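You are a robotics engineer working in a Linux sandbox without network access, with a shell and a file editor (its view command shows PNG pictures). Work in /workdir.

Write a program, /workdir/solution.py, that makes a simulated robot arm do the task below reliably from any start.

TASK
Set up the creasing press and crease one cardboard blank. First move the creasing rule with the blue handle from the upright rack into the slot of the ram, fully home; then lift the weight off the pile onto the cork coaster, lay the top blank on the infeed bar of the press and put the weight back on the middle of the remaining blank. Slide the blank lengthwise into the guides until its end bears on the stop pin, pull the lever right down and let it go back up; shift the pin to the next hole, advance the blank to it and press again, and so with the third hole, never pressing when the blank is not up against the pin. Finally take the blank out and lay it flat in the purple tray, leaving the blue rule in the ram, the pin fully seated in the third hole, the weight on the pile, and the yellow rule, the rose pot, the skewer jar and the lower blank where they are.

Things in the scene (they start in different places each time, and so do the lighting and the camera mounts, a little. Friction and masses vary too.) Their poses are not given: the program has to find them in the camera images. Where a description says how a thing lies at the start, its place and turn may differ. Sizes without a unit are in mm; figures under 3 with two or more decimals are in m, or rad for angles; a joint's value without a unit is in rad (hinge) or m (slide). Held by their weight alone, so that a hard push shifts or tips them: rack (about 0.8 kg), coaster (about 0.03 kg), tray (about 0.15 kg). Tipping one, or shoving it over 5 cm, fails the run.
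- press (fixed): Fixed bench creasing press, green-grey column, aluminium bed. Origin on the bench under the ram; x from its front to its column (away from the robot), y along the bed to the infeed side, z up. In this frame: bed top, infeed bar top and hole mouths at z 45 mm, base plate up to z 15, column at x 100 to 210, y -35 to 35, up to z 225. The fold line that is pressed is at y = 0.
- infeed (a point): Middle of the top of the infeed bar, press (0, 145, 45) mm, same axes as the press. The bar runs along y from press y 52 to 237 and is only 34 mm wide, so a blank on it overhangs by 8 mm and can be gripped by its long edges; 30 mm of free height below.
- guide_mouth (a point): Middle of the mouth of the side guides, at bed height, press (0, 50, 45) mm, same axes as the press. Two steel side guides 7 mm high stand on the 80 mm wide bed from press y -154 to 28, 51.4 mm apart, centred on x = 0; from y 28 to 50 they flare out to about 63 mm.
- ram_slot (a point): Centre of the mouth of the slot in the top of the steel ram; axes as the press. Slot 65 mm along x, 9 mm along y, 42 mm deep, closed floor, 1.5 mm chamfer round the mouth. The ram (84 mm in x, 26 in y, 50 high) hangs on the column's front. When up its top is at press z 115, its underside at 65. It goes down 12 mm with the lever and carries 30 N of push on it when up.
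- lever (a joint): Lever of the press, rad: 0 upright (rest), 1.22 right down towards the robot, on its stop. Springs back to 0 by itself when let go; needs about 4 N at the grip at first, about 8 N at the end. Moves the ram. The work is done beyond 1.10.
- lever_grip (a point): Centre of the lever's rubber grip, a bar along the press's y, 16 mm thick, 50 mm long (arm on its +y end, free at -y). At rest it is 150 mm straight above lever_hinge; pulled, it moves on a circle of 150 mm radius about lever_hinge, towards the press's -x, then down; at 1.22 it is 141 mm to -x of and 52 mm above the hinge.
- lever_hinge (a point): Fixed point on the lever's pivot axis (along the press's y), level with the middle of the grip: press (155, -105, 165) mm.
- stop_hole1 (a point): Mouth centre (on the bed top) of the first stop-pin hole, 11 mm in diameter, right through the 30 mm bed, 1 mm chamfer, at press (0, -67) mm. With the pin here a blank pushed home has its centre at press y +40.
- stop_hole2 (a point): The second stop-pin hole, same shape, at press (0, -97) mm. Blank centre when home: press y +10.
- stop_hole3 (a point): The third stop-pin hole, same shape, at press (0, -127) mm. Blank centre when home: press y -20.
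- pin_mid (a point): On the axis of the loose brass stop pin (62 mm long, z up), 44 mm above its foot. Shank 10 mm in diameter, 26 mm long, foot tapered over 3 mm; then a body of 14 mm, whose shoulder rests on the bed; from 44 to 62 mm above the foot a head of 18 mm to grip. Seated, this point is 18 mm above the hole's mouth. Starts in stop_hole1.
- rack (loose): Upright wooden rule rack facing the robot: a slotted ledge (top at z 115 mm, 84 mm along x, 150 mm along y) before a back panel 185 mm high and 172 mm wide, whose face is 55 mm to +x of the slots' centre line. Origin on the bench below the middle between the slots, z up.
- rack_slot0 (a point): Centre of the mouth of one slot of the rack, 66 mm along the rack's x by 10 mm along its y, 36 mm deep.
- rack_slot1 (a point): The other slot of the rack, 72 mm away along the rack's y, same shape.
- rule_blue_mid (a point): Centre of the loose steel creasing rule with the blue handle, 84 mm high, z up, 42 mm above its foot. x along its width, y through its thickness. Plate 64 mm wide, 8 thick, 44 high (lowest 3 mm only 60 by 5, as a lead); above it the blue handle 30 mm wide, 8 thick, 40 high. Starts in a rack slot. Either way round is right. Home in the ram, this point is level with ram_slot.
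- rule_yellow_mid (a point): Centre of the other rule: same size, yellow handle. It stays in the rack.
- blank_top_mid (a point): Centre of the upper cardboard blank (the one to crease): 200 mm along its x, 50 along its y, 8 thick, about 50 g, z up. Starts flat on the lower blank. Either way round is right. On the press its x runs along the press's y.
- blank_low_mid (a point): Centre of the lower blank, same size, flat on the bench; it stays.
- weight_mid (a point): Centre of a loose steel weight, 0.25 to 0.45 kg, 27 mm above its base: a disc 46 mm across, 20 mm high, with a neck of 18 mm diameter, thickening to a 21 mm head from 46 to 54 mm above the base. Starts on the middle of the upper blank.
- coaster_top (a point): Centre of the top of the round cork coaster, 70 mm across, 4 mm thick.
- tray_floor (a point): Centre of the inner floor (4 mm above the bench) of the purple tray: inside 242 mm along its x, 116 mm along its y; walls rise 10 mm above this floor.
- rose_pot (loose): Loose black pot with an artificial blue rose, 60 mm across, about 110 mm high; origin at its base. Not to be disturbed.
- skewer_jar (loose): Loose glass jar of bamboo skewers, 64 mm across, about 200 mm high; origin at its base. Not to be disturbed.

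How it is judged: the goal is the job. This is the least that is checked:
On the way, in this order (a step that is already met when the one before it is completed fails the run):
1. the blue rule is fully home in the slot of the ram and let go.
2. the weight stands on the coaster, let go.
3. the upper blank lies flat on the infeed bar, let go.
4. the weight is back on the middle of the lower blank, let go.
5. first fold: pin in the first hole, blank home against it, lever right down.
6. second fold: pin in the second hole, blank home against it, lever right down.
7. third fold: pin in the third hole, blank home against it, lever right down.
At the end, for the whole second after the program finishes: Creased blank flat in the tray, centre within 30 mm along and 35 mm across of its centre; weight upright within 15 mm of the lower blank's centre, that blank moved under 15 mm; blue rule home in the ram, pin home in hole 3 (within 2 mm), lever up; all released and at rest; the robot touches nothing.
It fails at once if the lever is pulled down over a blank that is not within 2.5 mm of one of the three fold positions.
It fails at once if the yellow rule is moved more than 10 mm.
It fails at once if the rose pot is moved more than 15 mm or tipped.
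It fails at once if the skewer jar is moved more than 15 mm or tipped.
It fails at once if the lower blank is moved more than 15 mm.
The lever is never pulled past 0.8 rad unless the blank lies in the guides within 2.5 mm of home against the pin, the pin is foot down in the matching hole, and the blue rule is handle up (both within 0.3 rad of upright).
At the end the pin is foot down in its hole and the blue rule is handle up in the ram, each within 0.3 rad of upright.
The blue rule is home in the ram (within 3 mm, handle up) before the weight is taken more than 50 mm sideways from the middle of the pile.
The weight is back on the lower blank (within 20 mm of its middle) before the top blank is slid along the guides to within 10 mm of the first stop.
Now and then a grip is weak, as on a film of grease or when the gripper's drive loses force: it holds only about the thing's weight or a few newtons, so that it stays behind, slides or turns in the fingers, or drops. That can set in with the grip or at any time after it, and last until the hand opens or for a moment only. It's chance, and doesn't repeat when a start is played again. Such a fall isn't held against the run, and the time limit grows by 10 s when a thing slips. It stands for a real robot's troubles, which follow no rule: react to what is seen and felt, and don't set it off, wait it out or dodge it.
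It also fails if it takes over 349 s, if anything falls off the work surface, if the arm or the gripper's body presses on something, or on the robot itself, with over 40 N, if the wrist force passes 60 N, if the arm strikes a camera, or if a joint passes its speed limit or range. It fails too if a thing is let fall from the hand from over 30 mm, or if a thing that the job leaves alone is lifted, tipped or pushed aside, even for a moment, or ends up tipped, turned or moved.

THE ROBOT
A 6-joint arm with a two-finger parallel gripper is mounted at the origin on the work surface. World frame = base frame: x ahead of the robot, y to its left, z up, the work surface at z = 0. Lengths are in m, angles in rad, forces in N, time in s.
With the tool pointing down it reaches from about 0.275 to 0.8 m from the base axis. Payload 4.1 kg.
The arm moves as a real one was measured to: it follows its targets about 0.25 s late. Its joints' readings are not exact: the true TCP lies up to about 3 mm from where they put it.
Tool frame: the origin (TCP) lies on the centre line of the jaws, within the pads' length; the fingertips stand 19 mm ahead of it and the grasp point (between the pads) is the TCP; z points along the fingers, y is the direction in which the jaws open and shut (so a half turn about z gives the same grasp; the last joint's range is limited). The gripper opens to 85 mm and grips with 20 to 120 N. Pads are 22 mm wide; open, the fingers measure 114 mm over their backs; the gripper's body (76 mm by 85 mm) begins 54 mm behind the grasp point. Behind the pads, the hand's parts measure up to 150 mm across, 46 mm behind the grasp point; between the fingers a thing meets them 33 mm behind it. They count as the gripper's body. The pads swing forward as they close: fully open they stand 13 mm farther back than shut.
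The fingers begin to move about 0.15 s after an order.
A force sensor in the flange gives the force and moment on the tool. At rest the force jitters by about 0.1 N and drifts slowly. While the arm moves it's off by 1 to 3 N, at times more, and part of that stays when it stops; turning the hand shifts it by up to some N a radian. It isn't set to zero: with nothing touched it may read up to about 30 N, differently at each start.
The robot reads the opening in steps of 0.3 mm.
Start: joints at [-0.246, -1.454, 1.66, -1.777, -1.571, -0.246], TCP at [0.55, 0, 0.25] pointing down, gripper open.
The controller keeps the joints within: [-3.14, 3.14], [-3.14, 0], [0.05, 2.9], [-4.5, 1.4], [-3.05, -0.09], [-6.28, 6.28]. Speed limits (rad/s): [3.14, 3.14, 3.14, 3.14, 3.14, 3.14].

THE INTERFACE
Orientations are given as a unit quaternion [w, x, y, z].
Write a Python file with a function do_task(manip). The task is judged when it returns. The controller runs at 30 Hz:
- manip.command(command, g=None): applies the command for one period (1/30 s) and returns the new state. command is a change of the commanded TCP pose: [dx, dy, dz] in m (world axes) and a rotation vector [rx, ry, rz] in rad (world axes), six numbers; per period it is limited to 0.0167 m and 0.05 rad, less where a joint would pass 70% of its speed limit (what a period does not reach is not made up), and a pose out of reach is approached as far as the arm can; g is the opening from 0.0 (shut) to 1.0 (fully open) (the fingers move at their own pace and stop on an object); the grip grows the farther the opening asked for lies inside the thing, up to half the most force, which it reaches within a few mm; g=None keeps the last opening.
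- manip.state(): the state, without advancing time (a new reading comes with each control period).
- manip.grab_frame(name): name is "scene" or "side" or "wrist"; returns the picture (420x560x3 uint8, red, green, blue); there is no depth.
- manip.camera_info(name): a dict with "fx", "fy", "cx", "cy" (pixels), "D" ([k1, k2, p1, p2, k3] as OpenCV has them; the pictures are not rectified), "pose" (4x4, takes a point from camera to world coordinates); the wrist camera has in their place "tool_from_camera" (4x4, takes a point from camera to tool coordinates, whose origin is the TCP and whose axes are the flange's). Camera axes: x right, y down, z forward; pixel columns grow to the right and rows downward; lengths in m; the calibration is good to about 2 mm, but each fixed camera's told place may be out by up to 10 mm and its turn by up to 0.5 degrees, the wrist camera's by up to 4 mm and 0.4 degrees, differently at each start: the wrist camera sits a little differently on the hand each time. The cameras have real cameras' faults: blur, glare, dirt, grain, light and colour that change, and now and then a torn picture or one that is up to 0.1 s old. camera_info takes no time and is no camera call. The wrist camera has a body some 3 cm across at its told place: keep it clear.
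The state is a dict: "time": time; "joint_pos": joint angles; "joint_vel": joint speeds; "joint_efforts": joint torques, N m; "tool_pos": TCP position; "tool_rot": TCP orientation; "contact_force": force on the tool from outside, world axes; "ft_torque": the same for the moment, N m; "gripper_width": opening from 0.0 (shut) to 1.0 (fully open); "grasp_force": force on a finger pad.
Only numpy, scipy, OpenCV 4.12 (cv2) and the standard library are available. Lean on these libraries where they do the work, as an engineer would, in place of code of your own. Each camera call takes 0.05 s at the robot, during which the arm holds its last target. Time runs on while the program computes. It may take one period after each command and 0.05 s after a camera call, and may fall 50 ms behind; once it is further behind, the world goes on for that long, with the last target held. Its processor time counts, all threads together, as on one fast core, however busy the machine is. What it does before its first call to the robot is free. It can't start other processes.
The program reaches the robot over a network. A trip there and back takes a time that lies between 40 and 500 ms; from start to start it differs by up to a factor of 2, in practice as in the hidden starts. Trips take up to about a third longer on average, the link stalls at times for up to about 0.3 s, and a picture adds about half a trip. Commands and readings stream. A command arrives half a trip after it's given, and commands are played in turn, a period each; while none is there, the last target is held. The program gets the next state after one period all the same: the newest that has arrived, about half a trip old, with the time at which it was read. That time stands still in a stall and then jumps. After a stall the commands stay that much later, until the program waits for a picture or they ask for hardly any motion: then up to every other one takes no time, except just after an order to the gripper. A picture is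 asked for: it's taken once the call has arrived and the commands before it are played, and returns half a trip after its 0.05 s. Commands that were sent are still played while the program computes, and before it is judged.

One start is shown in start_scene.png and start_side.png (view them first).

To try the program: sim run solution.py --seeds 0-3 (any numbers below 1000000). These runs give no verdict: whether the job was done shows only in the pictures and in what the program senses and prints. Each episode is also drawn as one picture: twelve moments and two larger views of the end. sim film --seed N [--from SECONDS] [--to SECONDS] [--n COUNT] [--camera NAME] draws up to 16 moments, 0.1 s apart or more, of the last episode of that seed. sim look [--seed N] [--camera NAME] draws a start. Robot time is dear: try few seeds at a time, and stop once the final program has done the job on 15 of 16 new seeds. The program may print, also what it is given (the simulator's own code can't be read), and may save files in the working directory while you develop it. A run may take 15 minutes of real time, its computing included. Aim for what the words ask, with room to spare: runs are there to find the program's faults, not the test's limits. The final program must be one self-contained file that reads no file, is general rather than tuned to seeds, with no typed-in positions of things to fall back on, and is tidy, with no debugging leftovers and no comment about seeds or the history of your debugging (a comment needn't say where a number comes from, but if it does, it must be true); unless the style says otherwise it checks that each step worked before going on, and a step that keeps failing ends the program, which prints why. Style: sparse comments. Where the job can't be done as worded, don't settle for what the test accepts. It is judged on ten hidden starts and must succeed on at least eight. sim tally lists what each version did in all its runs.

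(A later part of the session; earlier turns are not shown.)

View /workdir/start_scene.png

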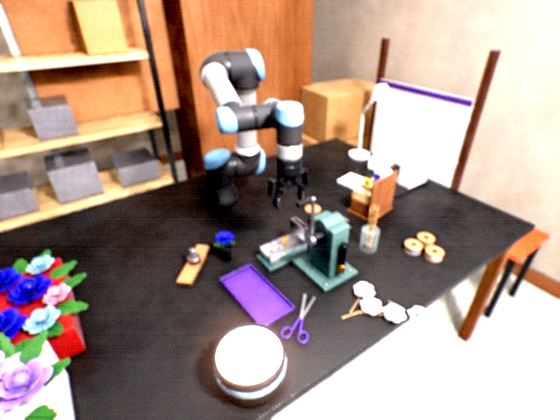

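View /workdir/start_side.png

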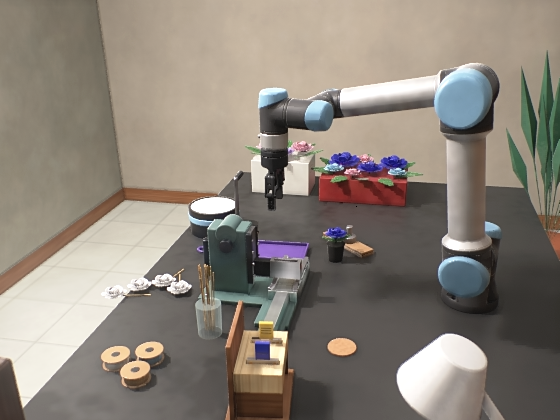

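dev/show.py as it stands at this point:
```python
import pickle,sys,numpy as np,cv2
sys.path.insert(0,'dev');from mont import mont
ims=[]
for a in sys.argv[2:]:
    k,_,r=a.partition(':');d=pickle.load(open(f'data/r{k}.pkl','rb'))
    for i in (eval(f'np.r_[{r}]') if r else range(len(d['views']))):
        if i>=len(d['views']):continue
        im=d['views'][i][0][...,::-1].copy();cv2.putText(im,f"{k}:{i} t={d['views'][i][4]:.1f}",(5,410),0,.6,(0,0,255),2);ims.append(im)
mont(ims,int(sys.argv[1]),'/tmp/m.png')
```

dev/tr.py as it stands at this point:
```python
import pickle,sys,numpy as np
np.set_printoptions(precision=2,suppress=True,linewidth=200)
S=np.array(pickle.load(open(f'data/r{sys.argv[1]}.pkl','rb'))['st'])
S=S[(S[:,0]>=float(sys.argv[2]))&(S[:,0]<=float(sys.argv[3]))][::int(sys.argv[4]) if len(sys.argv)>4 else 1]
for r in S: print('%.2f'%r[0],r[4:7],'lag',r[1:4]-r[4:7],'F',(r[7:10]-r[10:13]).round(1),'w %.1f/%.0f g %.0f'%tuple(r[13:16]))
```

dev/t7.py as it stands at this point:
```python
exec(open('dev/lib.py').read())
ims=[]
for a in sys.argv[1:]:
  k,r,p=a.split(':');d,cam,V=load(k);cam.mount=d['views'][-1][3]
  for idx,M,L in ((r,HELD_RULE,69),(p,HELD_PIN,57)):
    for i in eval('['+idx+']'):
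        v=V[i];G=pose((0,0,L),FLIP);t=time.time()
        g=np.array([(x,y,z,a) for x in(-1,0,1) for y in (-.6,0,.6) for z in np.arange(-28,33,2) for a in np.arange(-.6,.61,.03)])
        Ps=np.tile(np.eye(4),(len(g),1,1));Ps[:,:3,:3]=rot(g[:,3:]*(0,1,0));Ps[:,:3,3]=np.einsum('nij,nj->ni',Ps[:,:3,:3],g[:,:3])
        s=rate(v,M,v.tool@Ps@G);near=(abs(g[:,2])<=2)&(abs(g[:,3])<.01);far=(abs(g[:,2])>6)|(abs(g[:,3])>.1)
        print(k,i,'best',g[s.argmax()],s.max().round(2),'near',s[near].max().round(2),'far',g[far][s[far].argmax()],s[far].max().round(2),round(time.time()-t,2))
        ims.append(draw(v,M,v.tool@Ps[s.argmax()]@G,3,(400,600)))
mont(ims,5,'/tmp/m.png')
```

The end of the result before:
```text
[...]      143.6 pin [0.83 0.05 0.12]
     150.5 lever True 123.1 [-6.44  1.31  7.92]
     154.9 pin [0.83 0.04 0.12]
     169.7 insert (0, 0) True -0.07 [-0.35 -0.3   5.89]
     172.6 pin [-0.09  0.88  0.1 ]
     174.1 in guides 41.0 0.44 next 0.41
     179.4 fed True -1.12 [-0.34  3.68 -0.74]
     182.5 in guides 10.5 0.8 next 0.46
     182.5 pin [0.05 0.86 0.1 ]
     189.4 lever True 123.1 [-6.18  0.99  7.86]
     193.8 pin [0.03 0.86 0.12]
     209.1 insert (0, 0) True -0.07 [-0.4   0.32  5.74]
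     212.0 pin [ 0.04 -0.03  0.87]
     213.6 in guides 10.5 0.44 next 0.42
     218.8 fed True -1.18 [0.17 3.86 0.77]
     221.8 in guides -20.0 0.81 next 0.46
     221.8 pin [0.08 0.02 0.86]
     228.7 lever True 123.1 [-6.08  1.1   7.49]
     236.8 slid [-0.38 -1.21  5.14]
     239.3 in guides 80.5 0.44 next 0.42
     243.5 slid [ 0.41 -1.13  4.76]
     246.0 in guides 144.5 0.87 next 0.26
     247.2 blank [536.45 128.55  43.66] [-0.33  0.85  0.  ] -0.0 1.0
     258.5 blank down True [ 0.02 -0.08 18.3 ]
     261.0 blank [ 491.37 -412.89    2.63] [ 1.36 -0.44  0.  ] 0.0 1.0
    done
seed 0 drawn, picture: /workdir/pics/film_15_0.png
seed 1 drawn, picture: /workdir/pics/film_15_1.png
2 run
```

```bash
cd /workdir; cp data/r0.pkl data/b0.pkl; cp data/r1.pkl data/b1.pkl; python3 dev/show.py 4 0:11:30 1:13:15 1:22:25 ; cat > dev/weak.py <<'E'
import pickle,sys,numpy as np
for k in sys.argv[1:]:
    S=np.array(pickle.load(open(f'data/r{k}.pkl','rb'))['st']);t,w,a,g=S[:,0],S[:,13],S[:,14],S[:,15]
    weak=(g<45)&(g>0.05)&(((a==0)&(abs(w-8)<2))|(np.isin(a,(8,11,20,40))&(abs(w-a-9.5)<1.6)))
    e=np.flatnonzero(np.diff(np.r_[0,weak,0])).reshape(-1,2)
    print(k,[(float(round(t[i],1)),float(round(t[j-1]-t[i],1)),int(a[i]),float(round(np.median(g[i:j]),1))) for i,j in e if j-i>2])
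E
python3 dev/weak.py 0 1; python3 dev/tr.py 1 56 58 3; python3 dev/tr.py 0 51.5 54 4
```

View /tmp/m.png

View /workdir/pics/film_15_1.png

```text
0 [(34.6, 19.5, 0, 18.5), (125.8, 1.7, 40, 11.2)]
1 [(56.7, 0.7, 11, 24.5), (124.2, 1.7, 40, 3.6)]
56.01 [ 506.86 -249.41   59.69] lag [ 0.01  0.   -0.06] F [ 0.1 -0.1  1.4] w 44.9/45 g 0
56.11 [ 506.86 -249.42   59.66] lag [ 0.01  0.   -0.03] F [ 0.2 -0.2  0. ] w 44.9/11 g 0
56.21 [ 506.85 -249.41   59.63] lag [ 0.02 -0.   -0.  ] F [0.  0.1 0.2] w 44.9/11 g 0
56.31 [ 506.86 -249.41   59.64] lag [ 0.02 -0.   -0.  ] F [-0.1  0.2 -0.1] w 39.2/11 g 0
56.41 [ 506.86 -249.41   59.63] lag [0.01 0.   0.  ] F [0.  0.2 0. ] w 24.2/11 g 0
56.51 [ 506.94 -249.48   59.79] lag [-0.06  0.07 -0.15] F [-0.3  0.1  2.4] w 18.5/11 g 58
56.61 [ 506.93 -249.48   59.78] lag [-0.06  0.07 -0.15] F [-0.   0.1  2.5] w 18.5/11 g 58
56.71 [ 506.91 -249.46   59.73] lag [-0.04  0.05  5.9 ] F [ 0.8 -0.5  0.2] w 19.1/11 g 32
56.81 [ 506.78 -249.36   59.85] lag [ 0.09 -0.05 14.78] F [ 0.3 -0.  -2.1] w 19.4/11 g 26
56.91 [ 506.68 -249.29   62.33] lag [ 0.19 -0.12 17.3 ] F [ 0.4 -0.5 -2. ] w 19.4/11 g 25
57.01 [ 506.74 -249.32   67.73] lag [ 0.13 -0.09 11.9 ] F [-0.3 -0.1 -2.2] w 19.4/11 g 23
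57.11 [ 506.86 -249.39   73.16] lag [ 0.01 -0.03  6.47] F [ 0.2 -0.2 -1.4] w 19.4/11 g 21
57.21 [ 506.86 -249.39   76.42] lag [ 0.01 -0.02  9.88] F [ 0.   0.6 -2.1] w 19.4/11 g 20
57.31 [ 506.79 -249.37   78.36] lag [ 0.08 -0.05 24.61] F [ 0.8 -0.3 -3.2] w 19.1/11 g 25
57.41 [ 506.69 -249.3    82.3 ] lag [ 0.18 -0.11 47.33] F [-0.5 -1.1 -2.6] w 18.8/11 g 25
57.54 [ 506.87 -249.45   96.99] lag [ 0.01  0.03 61.31] F [ 0.3  0.3 -1.3] w 11.1/11 g 0
57.64 [ 507.28 -249.78  116.56] lag [-0.41  0.37 41.74] F [-0.1  0.2 -0.9] w 11.1/11 g 0
57.74 [ 507.65 -250.06  136.02] lag [-0.78  0.65 22.28] F [1.  1.3 0.1] w 11.1/11 g 0
57.84 [ 507.44 -249.87  147.53] lag [-0.57  0.46 10.77] F [ 0.5 -0.6  0.4] w 11.1/11 g 0
57.94 [ 507.18 -249.67  153.3 ] lag [-0.31  0.26  5.  ] F [-0.2 -0.4  0.2] w 11.1/11 g 0
51.50 [ 504.58 -107.1   144.22] lag [ 0.08 -0.04 -1.36] F [ 0.3  0.3 -0.2] w 7.6/0 g 18
51.63 [ 504.58 -107.1   143.65] lag [ 0.08 -0.04 -1.35] F [0.5 0.3 0.1] w 7.6/0 g 18
51.77 [ 504.58 -107.09  143.1 ] lag [ 0.07 -0.05 -1.37] F [ 0.3 -0.5  0.1] w 7.6/0 g 18
51.90 [ 504.58 -107.1   142.53] lag [ 0.08 -0.04 -1.36] F [-0.1 -0.4 -0.5] w 7.6/0 g 18
52.03 [ 504.58 -107.09  141.96] lag [ 0.08 -0.05 -1.35] F [ 0.1 -0.6 -0.4] w 7.6/0 g 18
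52.17 [ 504.58 -107.1   141.41] lag [ 0.08 -0.04 -1.36] F [ 0.1 -0.7 -0.7] w 7.6/0 g 18
52.30 [ 504.58 -107.11  140.86] lag [ 0.07 -0.03 -1.37] F [-0.1 -0.8  0.9] w 7.6/0 g 19
52.43 [ 504.72 -107.14  140.52] lag [-0.06  0.01 -1.38] F [-0.5 -0.3  2.9] w 7.6/0 g 19
52.57 [ 504.74 -107.14  139.99] lag [-0.09  0.   -1.37] F [ 0.2 -0.3  3.1] w 7.6/0 g 20
52.70 [ 504.75 -107.15  139.49] lag [-0.09  0.01 -1.38] F [ 0.2 -0.2  3. ] w 7.6/0 g 20
52.83 [ 504.76 -107.15  138.98] lag [-0.1   0.01 -1.37] F [ 0.8 -0.3  3.1] w 7.6/0 g 20
52.97 [ 504.75 -107.15  138.46] lag [-0.09  0.01 -1.37] F [0.2 0.  3.2] w 7.6/0 g 19
53.10 [ 504.74 -107.15  137.95] lag [-0.09  0.01 -1.37] F [-0.1  0.4  3.8] w 7.6/0 g 19
53.23 [ 504.74 -107.15  137.44] lag [-0.09  0.01 -1.38] F [0.6 0.2 3.4] w 7.6/0 g 19
53.37 [ 504.74 -107.15  136.91] lag [-0.08  0.01 -1.37] F [0.3 0.3 3.3] w 7.6/0 g 19
53.50 [ 504.74 -107.15  136.4 ] lag [-0.08  0.01 -1.37] F [-0.2  0.2  3.3] w 7.6/0 g 19
53.63 [ 504.74 -107.15  135.88] lag [-0.08  0.01  0.52] F [0.2 0.2 3.4] w 7.6/0 g 19
53.77 [ 504.64 -107.12  135.86] lag [ 0.02 -0.02  0.54] F [-0.4 -0.3 -0.2] w 7.6/0 g 18
53.90 [ 504.58 -107.1   136.07] lag [ 0.08 -0.04  0.33] F [-0.1 -0.6  0.2] w 7.6/0 g 18
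```

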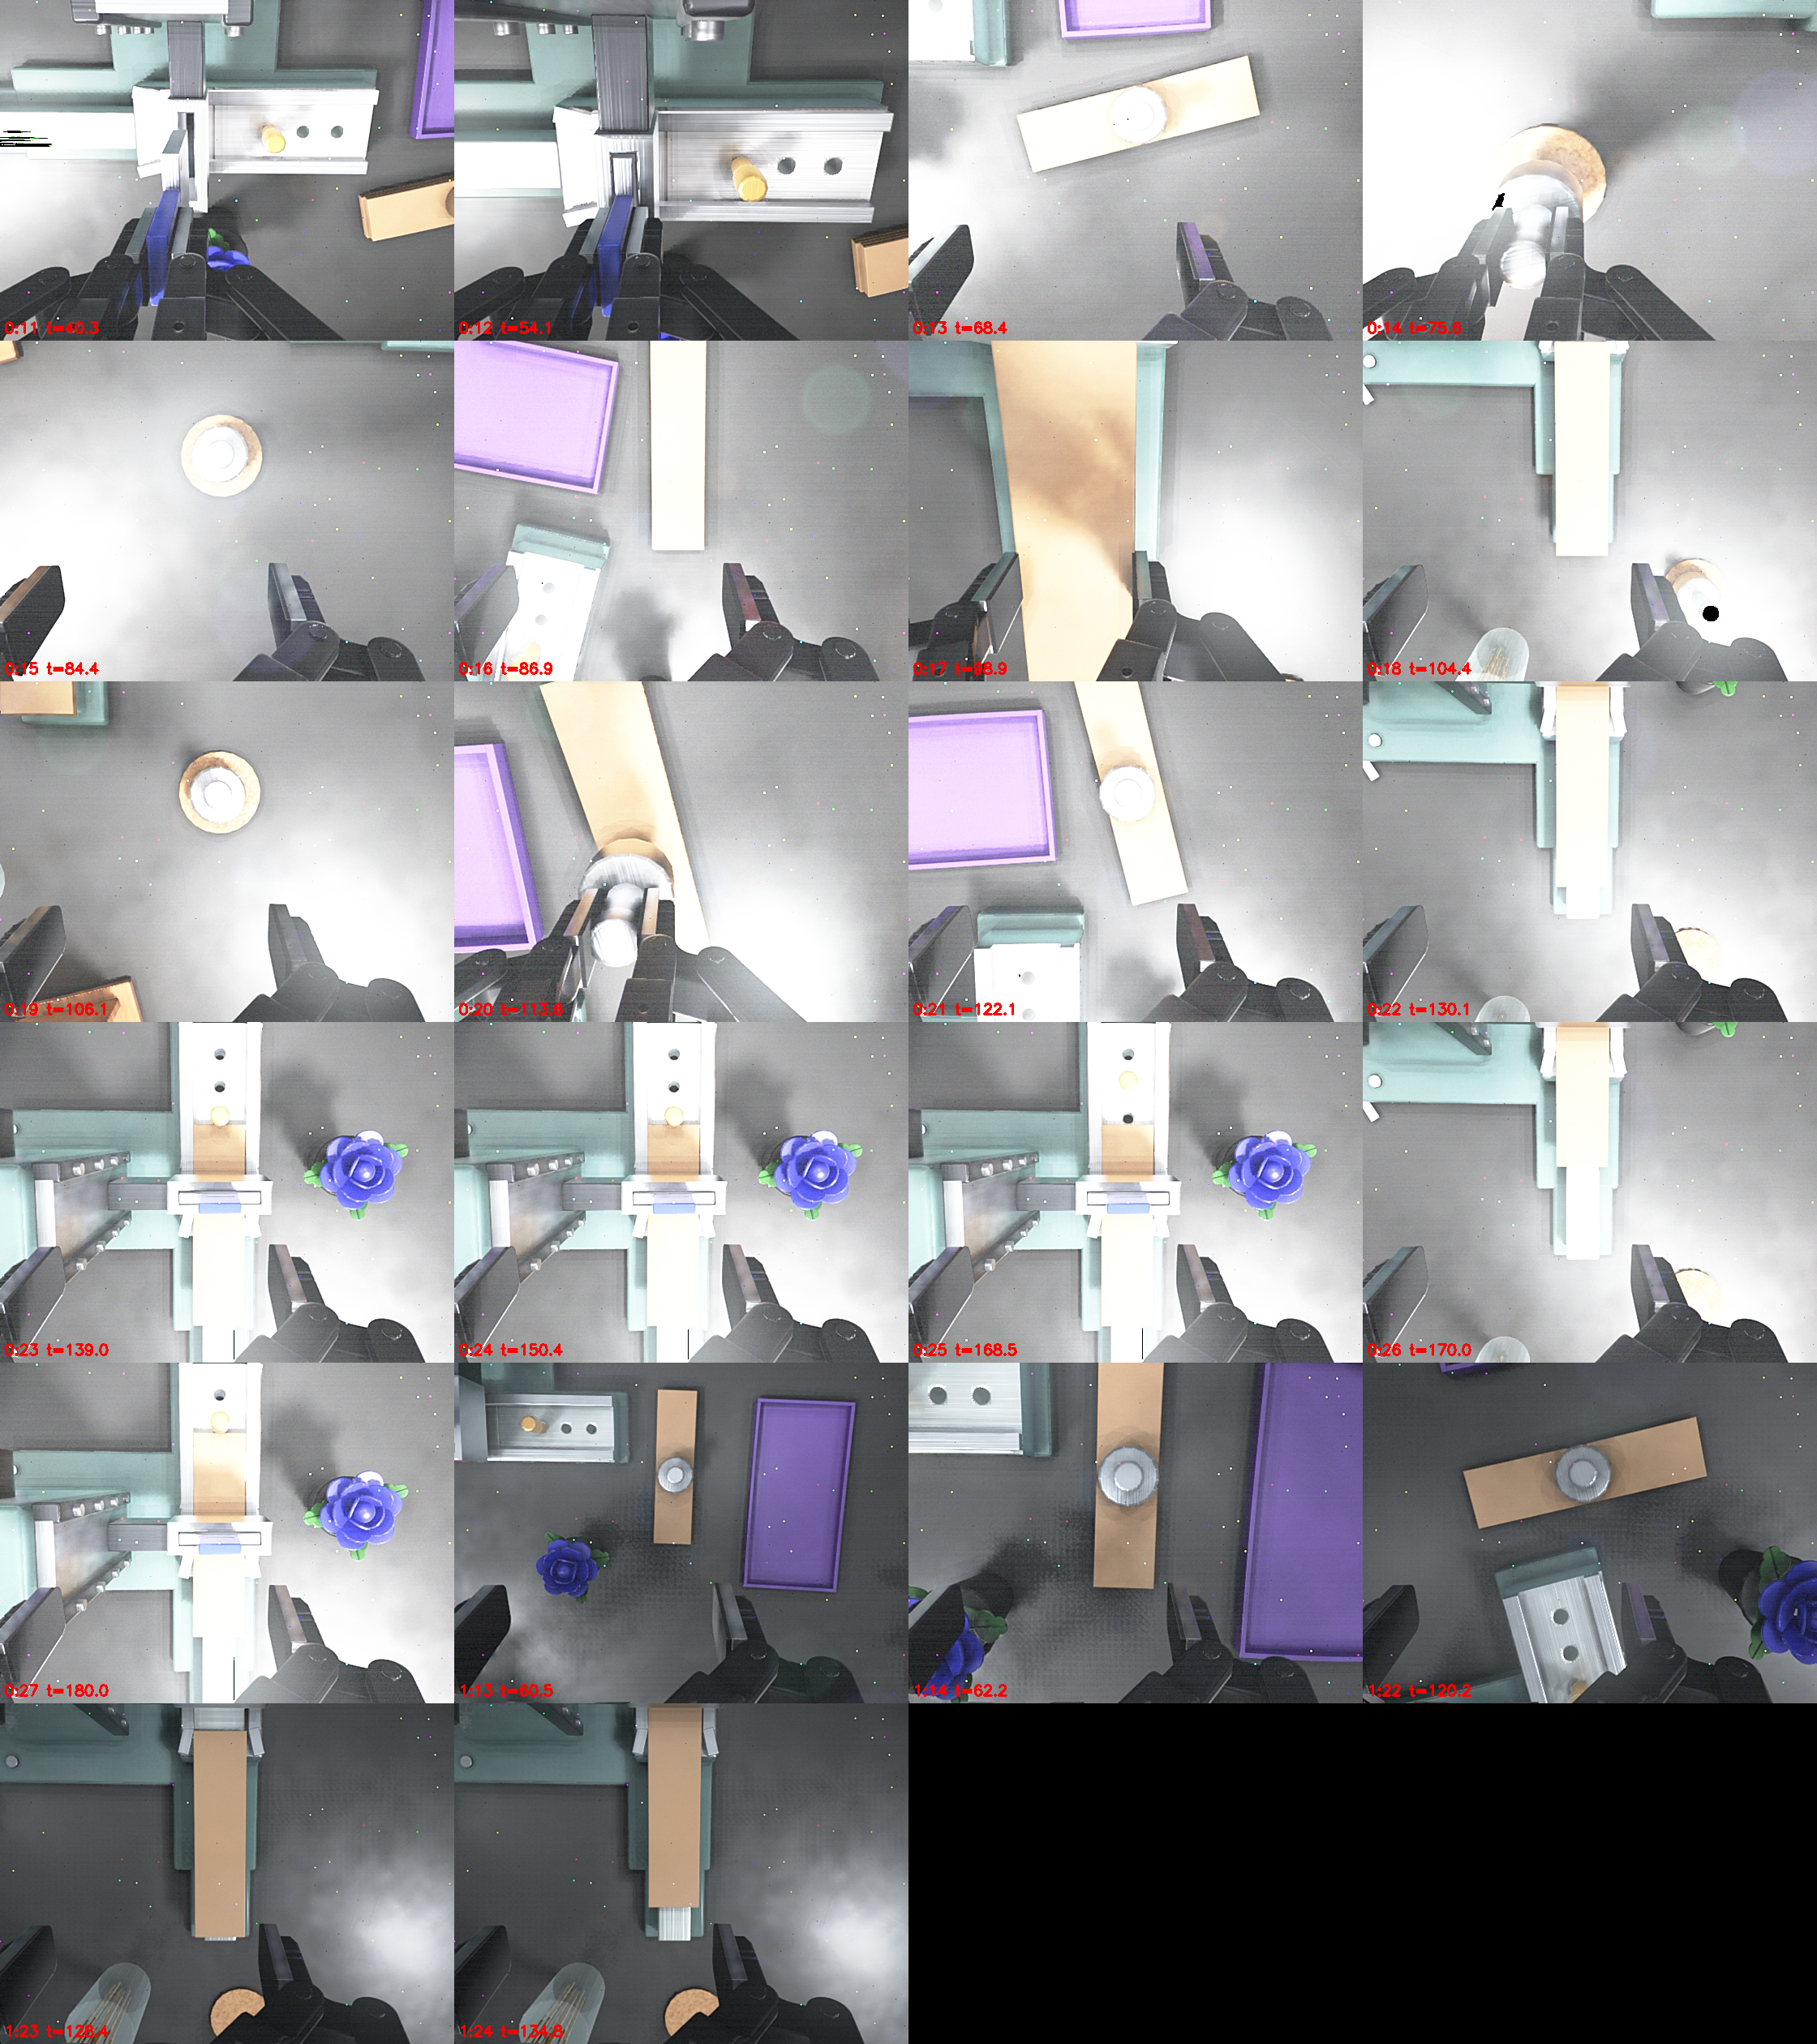

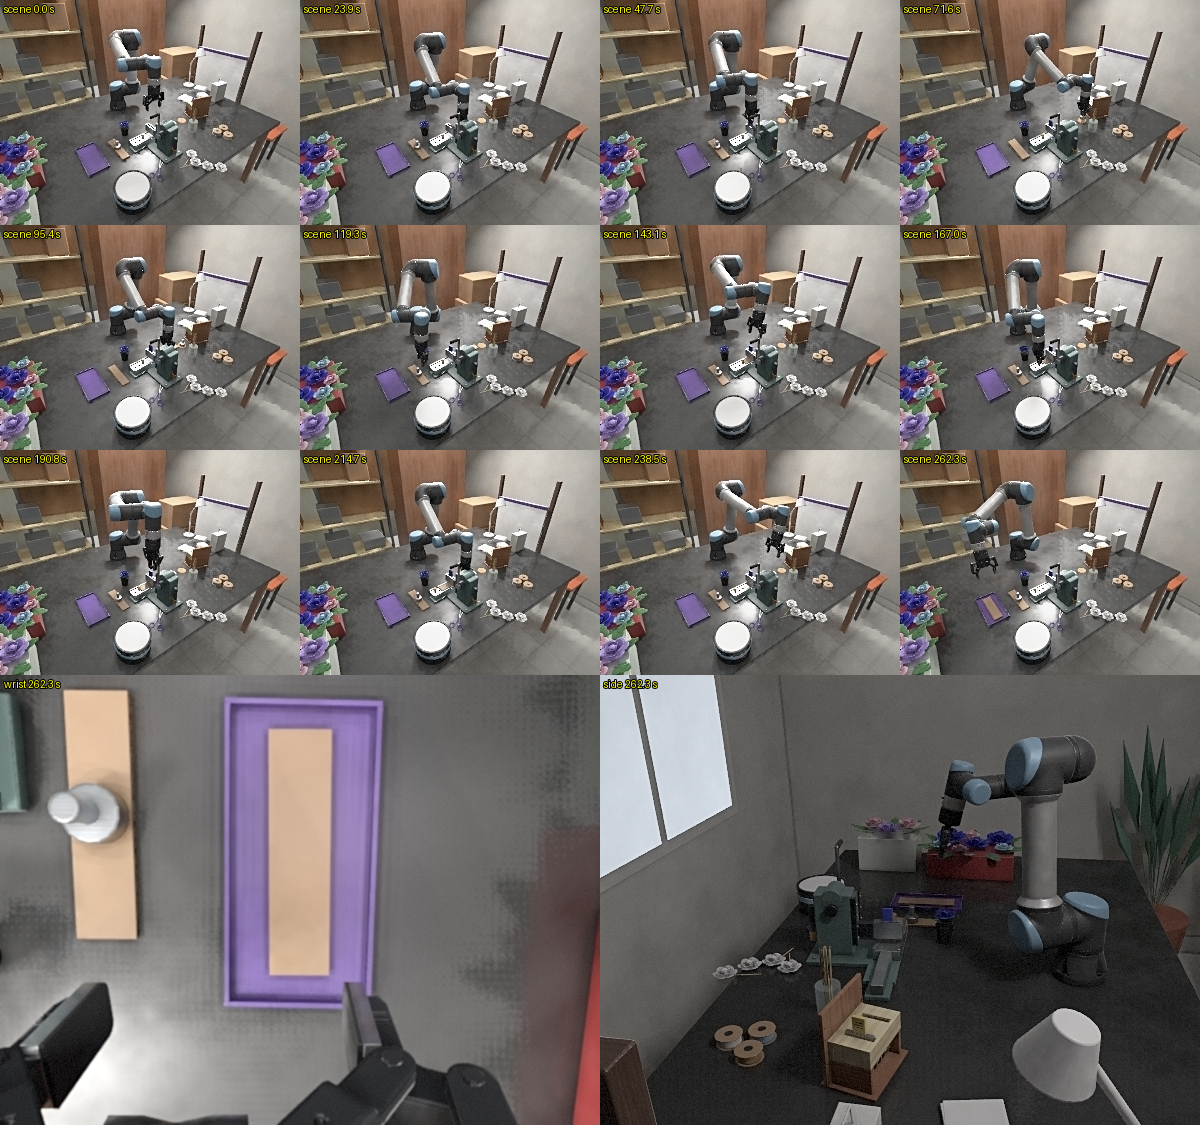

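```bash
cd /workdir; cat > dev/t8.py <<'E'
exec(open('dev/lib.py').read())
SHADES['pale']=(0,0,1)
def W(sh,r=23,h=10): return [(sh,0,np.vstack([circle(0,0,20,r,60),circle(0,0,54,h,30)]))]
for k,idx in (('b0',((13,14.5),(15,2.5),(19,2.5),(21,6.5),(16,14.5))),('b1',((12,14.6),(16,2.6),(22,6.6),(17,14.6)))):
    d,cam,V=load(k);cam.mount=d['views'][-1][3]
    for i,z in idx:
        p=V[i].eye()[:3,3];print(k,i,[(T[:2,3]-p[:2]).round(1).tolist()+[round(float(s),2)] for T,s in (search([V[i]],M,[0],around(p,40),z,1.0) for M in (W('grey'),W('pale'),W('pale',22.5,10.3),W('pale',22,9.5)))])
REAR=[(sh,1,np.vstack([chain([(-100,24),(-100,18)],8,.5),chain([(-100,-18),(-100,-24)],8,.5)])) for sh in('card','warm')]
REAR2=[('card',1,np.vstack([chain([(-100,24),(-100,18)],8,.5),chain([(-100,-18),(-100,-24)],8,.5),chain([(-80,25),(-99,25)],8,2),chain([(-99,-25),(-80,-25)],8,2)])),('warm',1,chain([(-100,24),(-100,-24)],8,2))]
FR=[('warm',1,np.vstack([chain([(100,-24),(100,-10)],8,1),chain([(100,10),(100,24)],8,1)]))]
for k,a,b in (('b0',(18,22,26),(23,25,27)),('b1',(23,24,28,32,34,35),(25,29,33))):
    d,cam,V=load(k);cam.mount=d['views'][-1][3];P=d['notes'][0][2];P[2,3]=-1.45
    ys=np.arange(-30,170,.5);Ps=[flat_pose(*at(P,(0,y,45)),yaw_of(P)-PI/2) for y in ys]
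    for idx,Ms in ((a,(REAR,REAR2)),(b,(FR,))):
      for i in idx:
        print(k,i,[(float(ys[s.argmax()]),round(float(s.max()),2),round(float(s[abs(ys-ys[s.argmax()])>6].max()),2)) for s in (rate(V[i],M,Ps) for M in Ms)])
    for i in b:
        play=np.mgrid[-2:2.1:0.5,-2:2.1:0.5,0:1].reshape(3,-1).T
        print(k,i,*[np.array([rate(V[i],M,[P@pose(p+(0,y,0)) for p in play]).max() for y in HOLE_Y]) for M in (SEATED_PIN,[('red',-1,circle(0,0,45,5.8))])])
E
OMP_NUM_THREADS=1 python3 dev/t8.py; python3 dev/tr.py 1 64 70 12;python3 dev/tr.py 1 89 95 12; python3 dev/tr.py 0 34 35.2 3
```

```text
b0 13 [[-1.0, -7.0, 0.42], [-2.0, -8.0, 0.52], [-2.0, -8.0, 0.54], [-3.0, -7.0, 0.55]]
b0 15 [[-3.0, 0.0, 0.4], [-2.0, -1.0, 0.46], [0.0, 2.0, 0.5], [0.0, 1.0, 0.52]]
b0 19 [[0.0, 0.0, 0.51], [1.0, -1.0, 0.56], [3.0, 1.0, 0.6], [3.0, 1.0, 0.63]]
b0 21 [[0.0, -3.0, 0.45], [2.0, -1.0, 0.54], [2.0, -1.0, 0.58], [2.0, 0.0, 0.59]]
b0 16 [[40.0, 23.0, 0.17], [39.0, 23.0, 0.19], [40.0, 3.0, 0.18], [40.0, 3.0, 0.19]]
b1 12 [[-9.0, 0.0, 0.71], [-10.0, -3.0, 0.77], [-10.0, -3.0, 0.78], [-10.0, -2.0, 0.85]]
b1 16 [[-1.0, 1.0, 0.62], [-1.0, 1.0, 0.63], [-1.0, 3.0, 0.71], [-1.0, 2.0, 0.76]]
b1 22 [[-3.0, -1.0, 0.67], [0.0, -1.0, 0.74], [-1.0, -2.0, 0.77], [0.0, -1.0, 0.84]]
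b1 17 [[-4.0, -1.0, 0.2], [-4.0, -2.0, 0.19], [-5.0, -1.0, 0.16], [-5.0, -1.0, 0.15]]
b0 18 [(148.0, 0.53, 0.1), (148.0, 0.57, 0.24)]
b0 22 [(103.0, 0.56, 0.22), (102.5, 0.44, 0.26)]
b0 26 [(42.0, 0.74, 0.25), (41.5, 0.62, 0.26)]
b0 23 [(39.5, 0.74, 0.72)]
b0 25 [(127.5, 0.72, 0.71)]
b0 27 [(127.0, 0.7, 0.57)]
b0 23 [ 0.36 -0.05  0.06] [-0.05  0.88  0.88]
b0 25 [-0.12  0.64  0.06] [0.9  0.02 0.87]
b0 27 [-0.1   0.57  0.07] [-0.   -0.02  0.87]
b1 23 [(131.5, 0.88, 0.09), (131.0, 0.89, 0.3)]
b1 24 [(101.0, 0.89, 0.1), (100.5, 0.89, 0.3)]
b1 28 [(41.0, 0.9, 0.11), (41.0, 0.9, 0.28)]
b1 32 [(11.0, 0.89, 0.15), (11.0, 0.9, 0.26)]
b1 34 [(81.0, 0.89, 0.11), (80.5, 0.89, 0.29)]
b1 35 [(145.5, 0.86, 0.11), (145.5, 0.87, 0.3)]
b1 25 [(128.0, 0.92, 0.84)]
b1 29 [(128.0, 0.92, 0.85)]
b1 33 [(128.0, 0.92, 0.86)]
b1 25 [0.83 0.05 0.12] [-0.2   0.92  0.92]
b1 29 [0.05 0.86 0.1 ] [0.03 0.14 0.92]
b1 33 [0.08 0.02 0.86] [0.04 0.05 0.39]
64.01 [ 508.56 -247.77   59.82] lag [ 0.02  0.   -0.19] F [ 0.4 -0.2 -0.3] w 44.9/45 g 0
64.41 [ 508.56 -247.78   59.64] lag [ 0.01  0.01 -0.01] F [ 0.1 -0.3  0.3] w 39.2/11 g 0
64.81 [ 508.67 -247.86   59.85] lag [-0.1   0.09  5.78] F [-0.5  0.1  3. ] w 18.5/11 g 58
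65.21 [ 508.51 -247.72   73.07] lag [ 0.06 -0.05  6.57] F [ 0.3 -0.2 -2.3] w 18.5/11 g 59
65.61 [ 508.36 -247.63   91.84] lag [ 0.21 -0.14 66.46] F [ 0.7  0.  -4. ] w 18.5/11 g 59
66.01 [ 509.24 -248.32  169.85] lag [-1.29  1.47 18.78] F [-0.1 -0.9 -1.8] w 18.5/11 g 59
66.41 [ 498.53 -232.82  187.58] lag [-40.19  59.73   1.05] F [ 1.  -1.7 -3.1] w 18.5/11 g 59
66.81 [ 452.55 -146.45  189.22] lag [-3.42 85.21 -0.59] F [-3.6 -1.9 -3.3] w 18.5/11 g 59
67.21 [453.12 -33.16 188.49] lag [-3.62 91.31  0.14] F [-2.5 -1.7 -3.2] w 18.5/11 g 59
67.61 [445.06  85.61 188.41] lag [-21.54  88.42   0.23] F [-6.  -0.3 -4.1] w 18.5/11 g 59
68.01 [433.4  198.09 188.9 ] lag [33.96 81.01 -0.27] F [-7.5 -0.5 -3.3] w 18.5/11 g 59
68.41 [480.1  295.58 189.41] lag [17.4  31.92 -0.77] F [-5.4  1.6 -4.4] w 18.5/11 g 59
68.81 [496.54 325.77 186.51] lag [  0.96   1.73 -37.88] F [-8.6  0.1 -1.5] w 18.5/11 g 59
69.21 [498.27 327.74 119.52] lag [ -0.77  -0.24 -45.89] F [-8.1  0.7 -3.8] w 18.5/11 g 59
69.61 [497.37 327.45  76.16] lag [ 0.13  0.05 -2.53] F [-7.9  0.1 -3.3] w 18.5/11 g 59
89.02 [ 514.12 -248.1    24.63] lag [ 0.03 -0.01 -0.12] F [ 0.1 -0.1  0.2] w 65.9/66 g 0
89.42 [ 514.13 -248.11   24.51] lag [ 0.02 -0.    0.  ] F [-0. -0. -0.] w 55.4/40 g 0
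89.82 [ 514.41 -248.33   24.98] lag [-0.26  0.22  8.52] F [-0.1 -0.   5.9] w 47.8/40 g 61
90.22 [ 514.2  -248.16   39.47] lag [-0.05  0.06  8.37] F [-0.3 -0.  -0.9] w 47.5/40 g 62
90.62 [ 514.2  -248.19   67.58] lag [-0.05  0.09 76.93] F [ 0.3  0.3 -3.8] w 47.5/40 g 62
91.02 [ 515.38 -249.11  166.53] lag [-1.23  1.   37.1 ] F [-0.7  0.5 -0.7] w 47.5/40 g 62
91.42 [ 510.1  -243.9   201.55] lag [-37.25  39.31   2.09] F [ 0.8 -0.2 -0.5] w 47.5/40 g 62
91.82 [ 457.15 -181.47  204.62] lag [-15.56  76.72  -0.98] F [-0.8 -1.6  0.7] w 47.5/40 g 62
92.22 [449.62 -76.54 203.81] lag [ 4.   90.62 -0.18] F [-4.2 -0.9 -2.1] w 47.5/40 g 62
92.62 [461.15  38.05 203.78] lag [44.93 69.54 -0.14] F [-7.7 -0.7 -0.9] w 47.5/40 g 62
93.02 [518.65 114.25 204.27] lag [16.8  16.41 -0.64] F [-5.8  1.  -0.4] w 47.5/40 g 62
93.42 [534.87 129.88 194.6 ] lag [  0.58   0.78 -60.96] F [-7.2  0.8  0. ] w 47.5/40 g 62
93.82 [536.58 130.62 108.96] lag [ -1.13   0.04 -38.3 ] F [-7.3  0.8  0.2] w 47.5/40 g 62
94.22 [535.45 130.65  72.68] lag [-0.01  0.01 -2.02] F [-7.1  0.3 -0.3] w 47.5/40 g 62
94.76 [535.38 130.66  70.63] lag [ 0.06 -0.    0.03] F [-7.5  0.5 -0.4] w 47.5/40 g 62
34.00 [526.93 490.81 146.49] lag [-0.   -0.   -0.04] F [ 0.2 -0.2  0.2] w 29.9/0 g 0
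34.10 [526.93 490.81 146.47] lag [-0.01 -0.01 -0.02] F [ 0.  -0.1 -0.1] w 29.9/0 g 0
34.20 [526.92 490.81 146.45] lag [-0. -0. -0.] F [ 0.1  0.1 -0. ] w 29.3/0 g 0
34.30 [526.93 490.81 146.45] lag [-0. -0.  0.] F [ 0.1 -0.1 -0. ] w 15.6/0 g 0
34.40 [526.95 490.83 146.56] lag [-0.03 -0.03 -0.11] F [0.7 0.1 1.5] w 7.0/0 g 60
34.50 [526.96 490.83 146.55] lag [-0.04 -0.03 -0.1 ] F [ 0.4 -0.2  0.9] w 7.0/0 g 60
34.60 [526.96 490.77 146.5 ] lag [-0.04  0.03  2.62] F [ 0.7 -0.1 -0.1] w 7.6/0 g 25
34.70 [526.96 490.77 146.51] lag [-0.04  0.04 10.61] F [ 0.7  0.  -0.6] w 7.6/0 g 19
34.80 [526.81 490.72 147.48] lag [ 0.11  0.09 17.64] F [ 0.2  0.1 -2.1] w 7.6/0 g 19
34.90 [526.83 490.74 151.41] lag [ 0.09  0.07 21.71] F [-0.8  0.5 -2. ] w 7.6/0 g 19
35.00 [526.89 490.77 157.39] lag [ 0.04  0.03 23.72] F [-0.1 -0.3 -2.8] w 7.6/0 g 19
35.10 [526.92 490.8  164.45] lag [ 0.    0.   24.56] F [ 1.1 -0.2 -1.5] w 7.6/0 g 19
35.20 [526.95 490.83 172.02] lag [-0.03 -0.02 19.43] F [-0.3  0.4 -1.8] w 7.6/0 g 19
```

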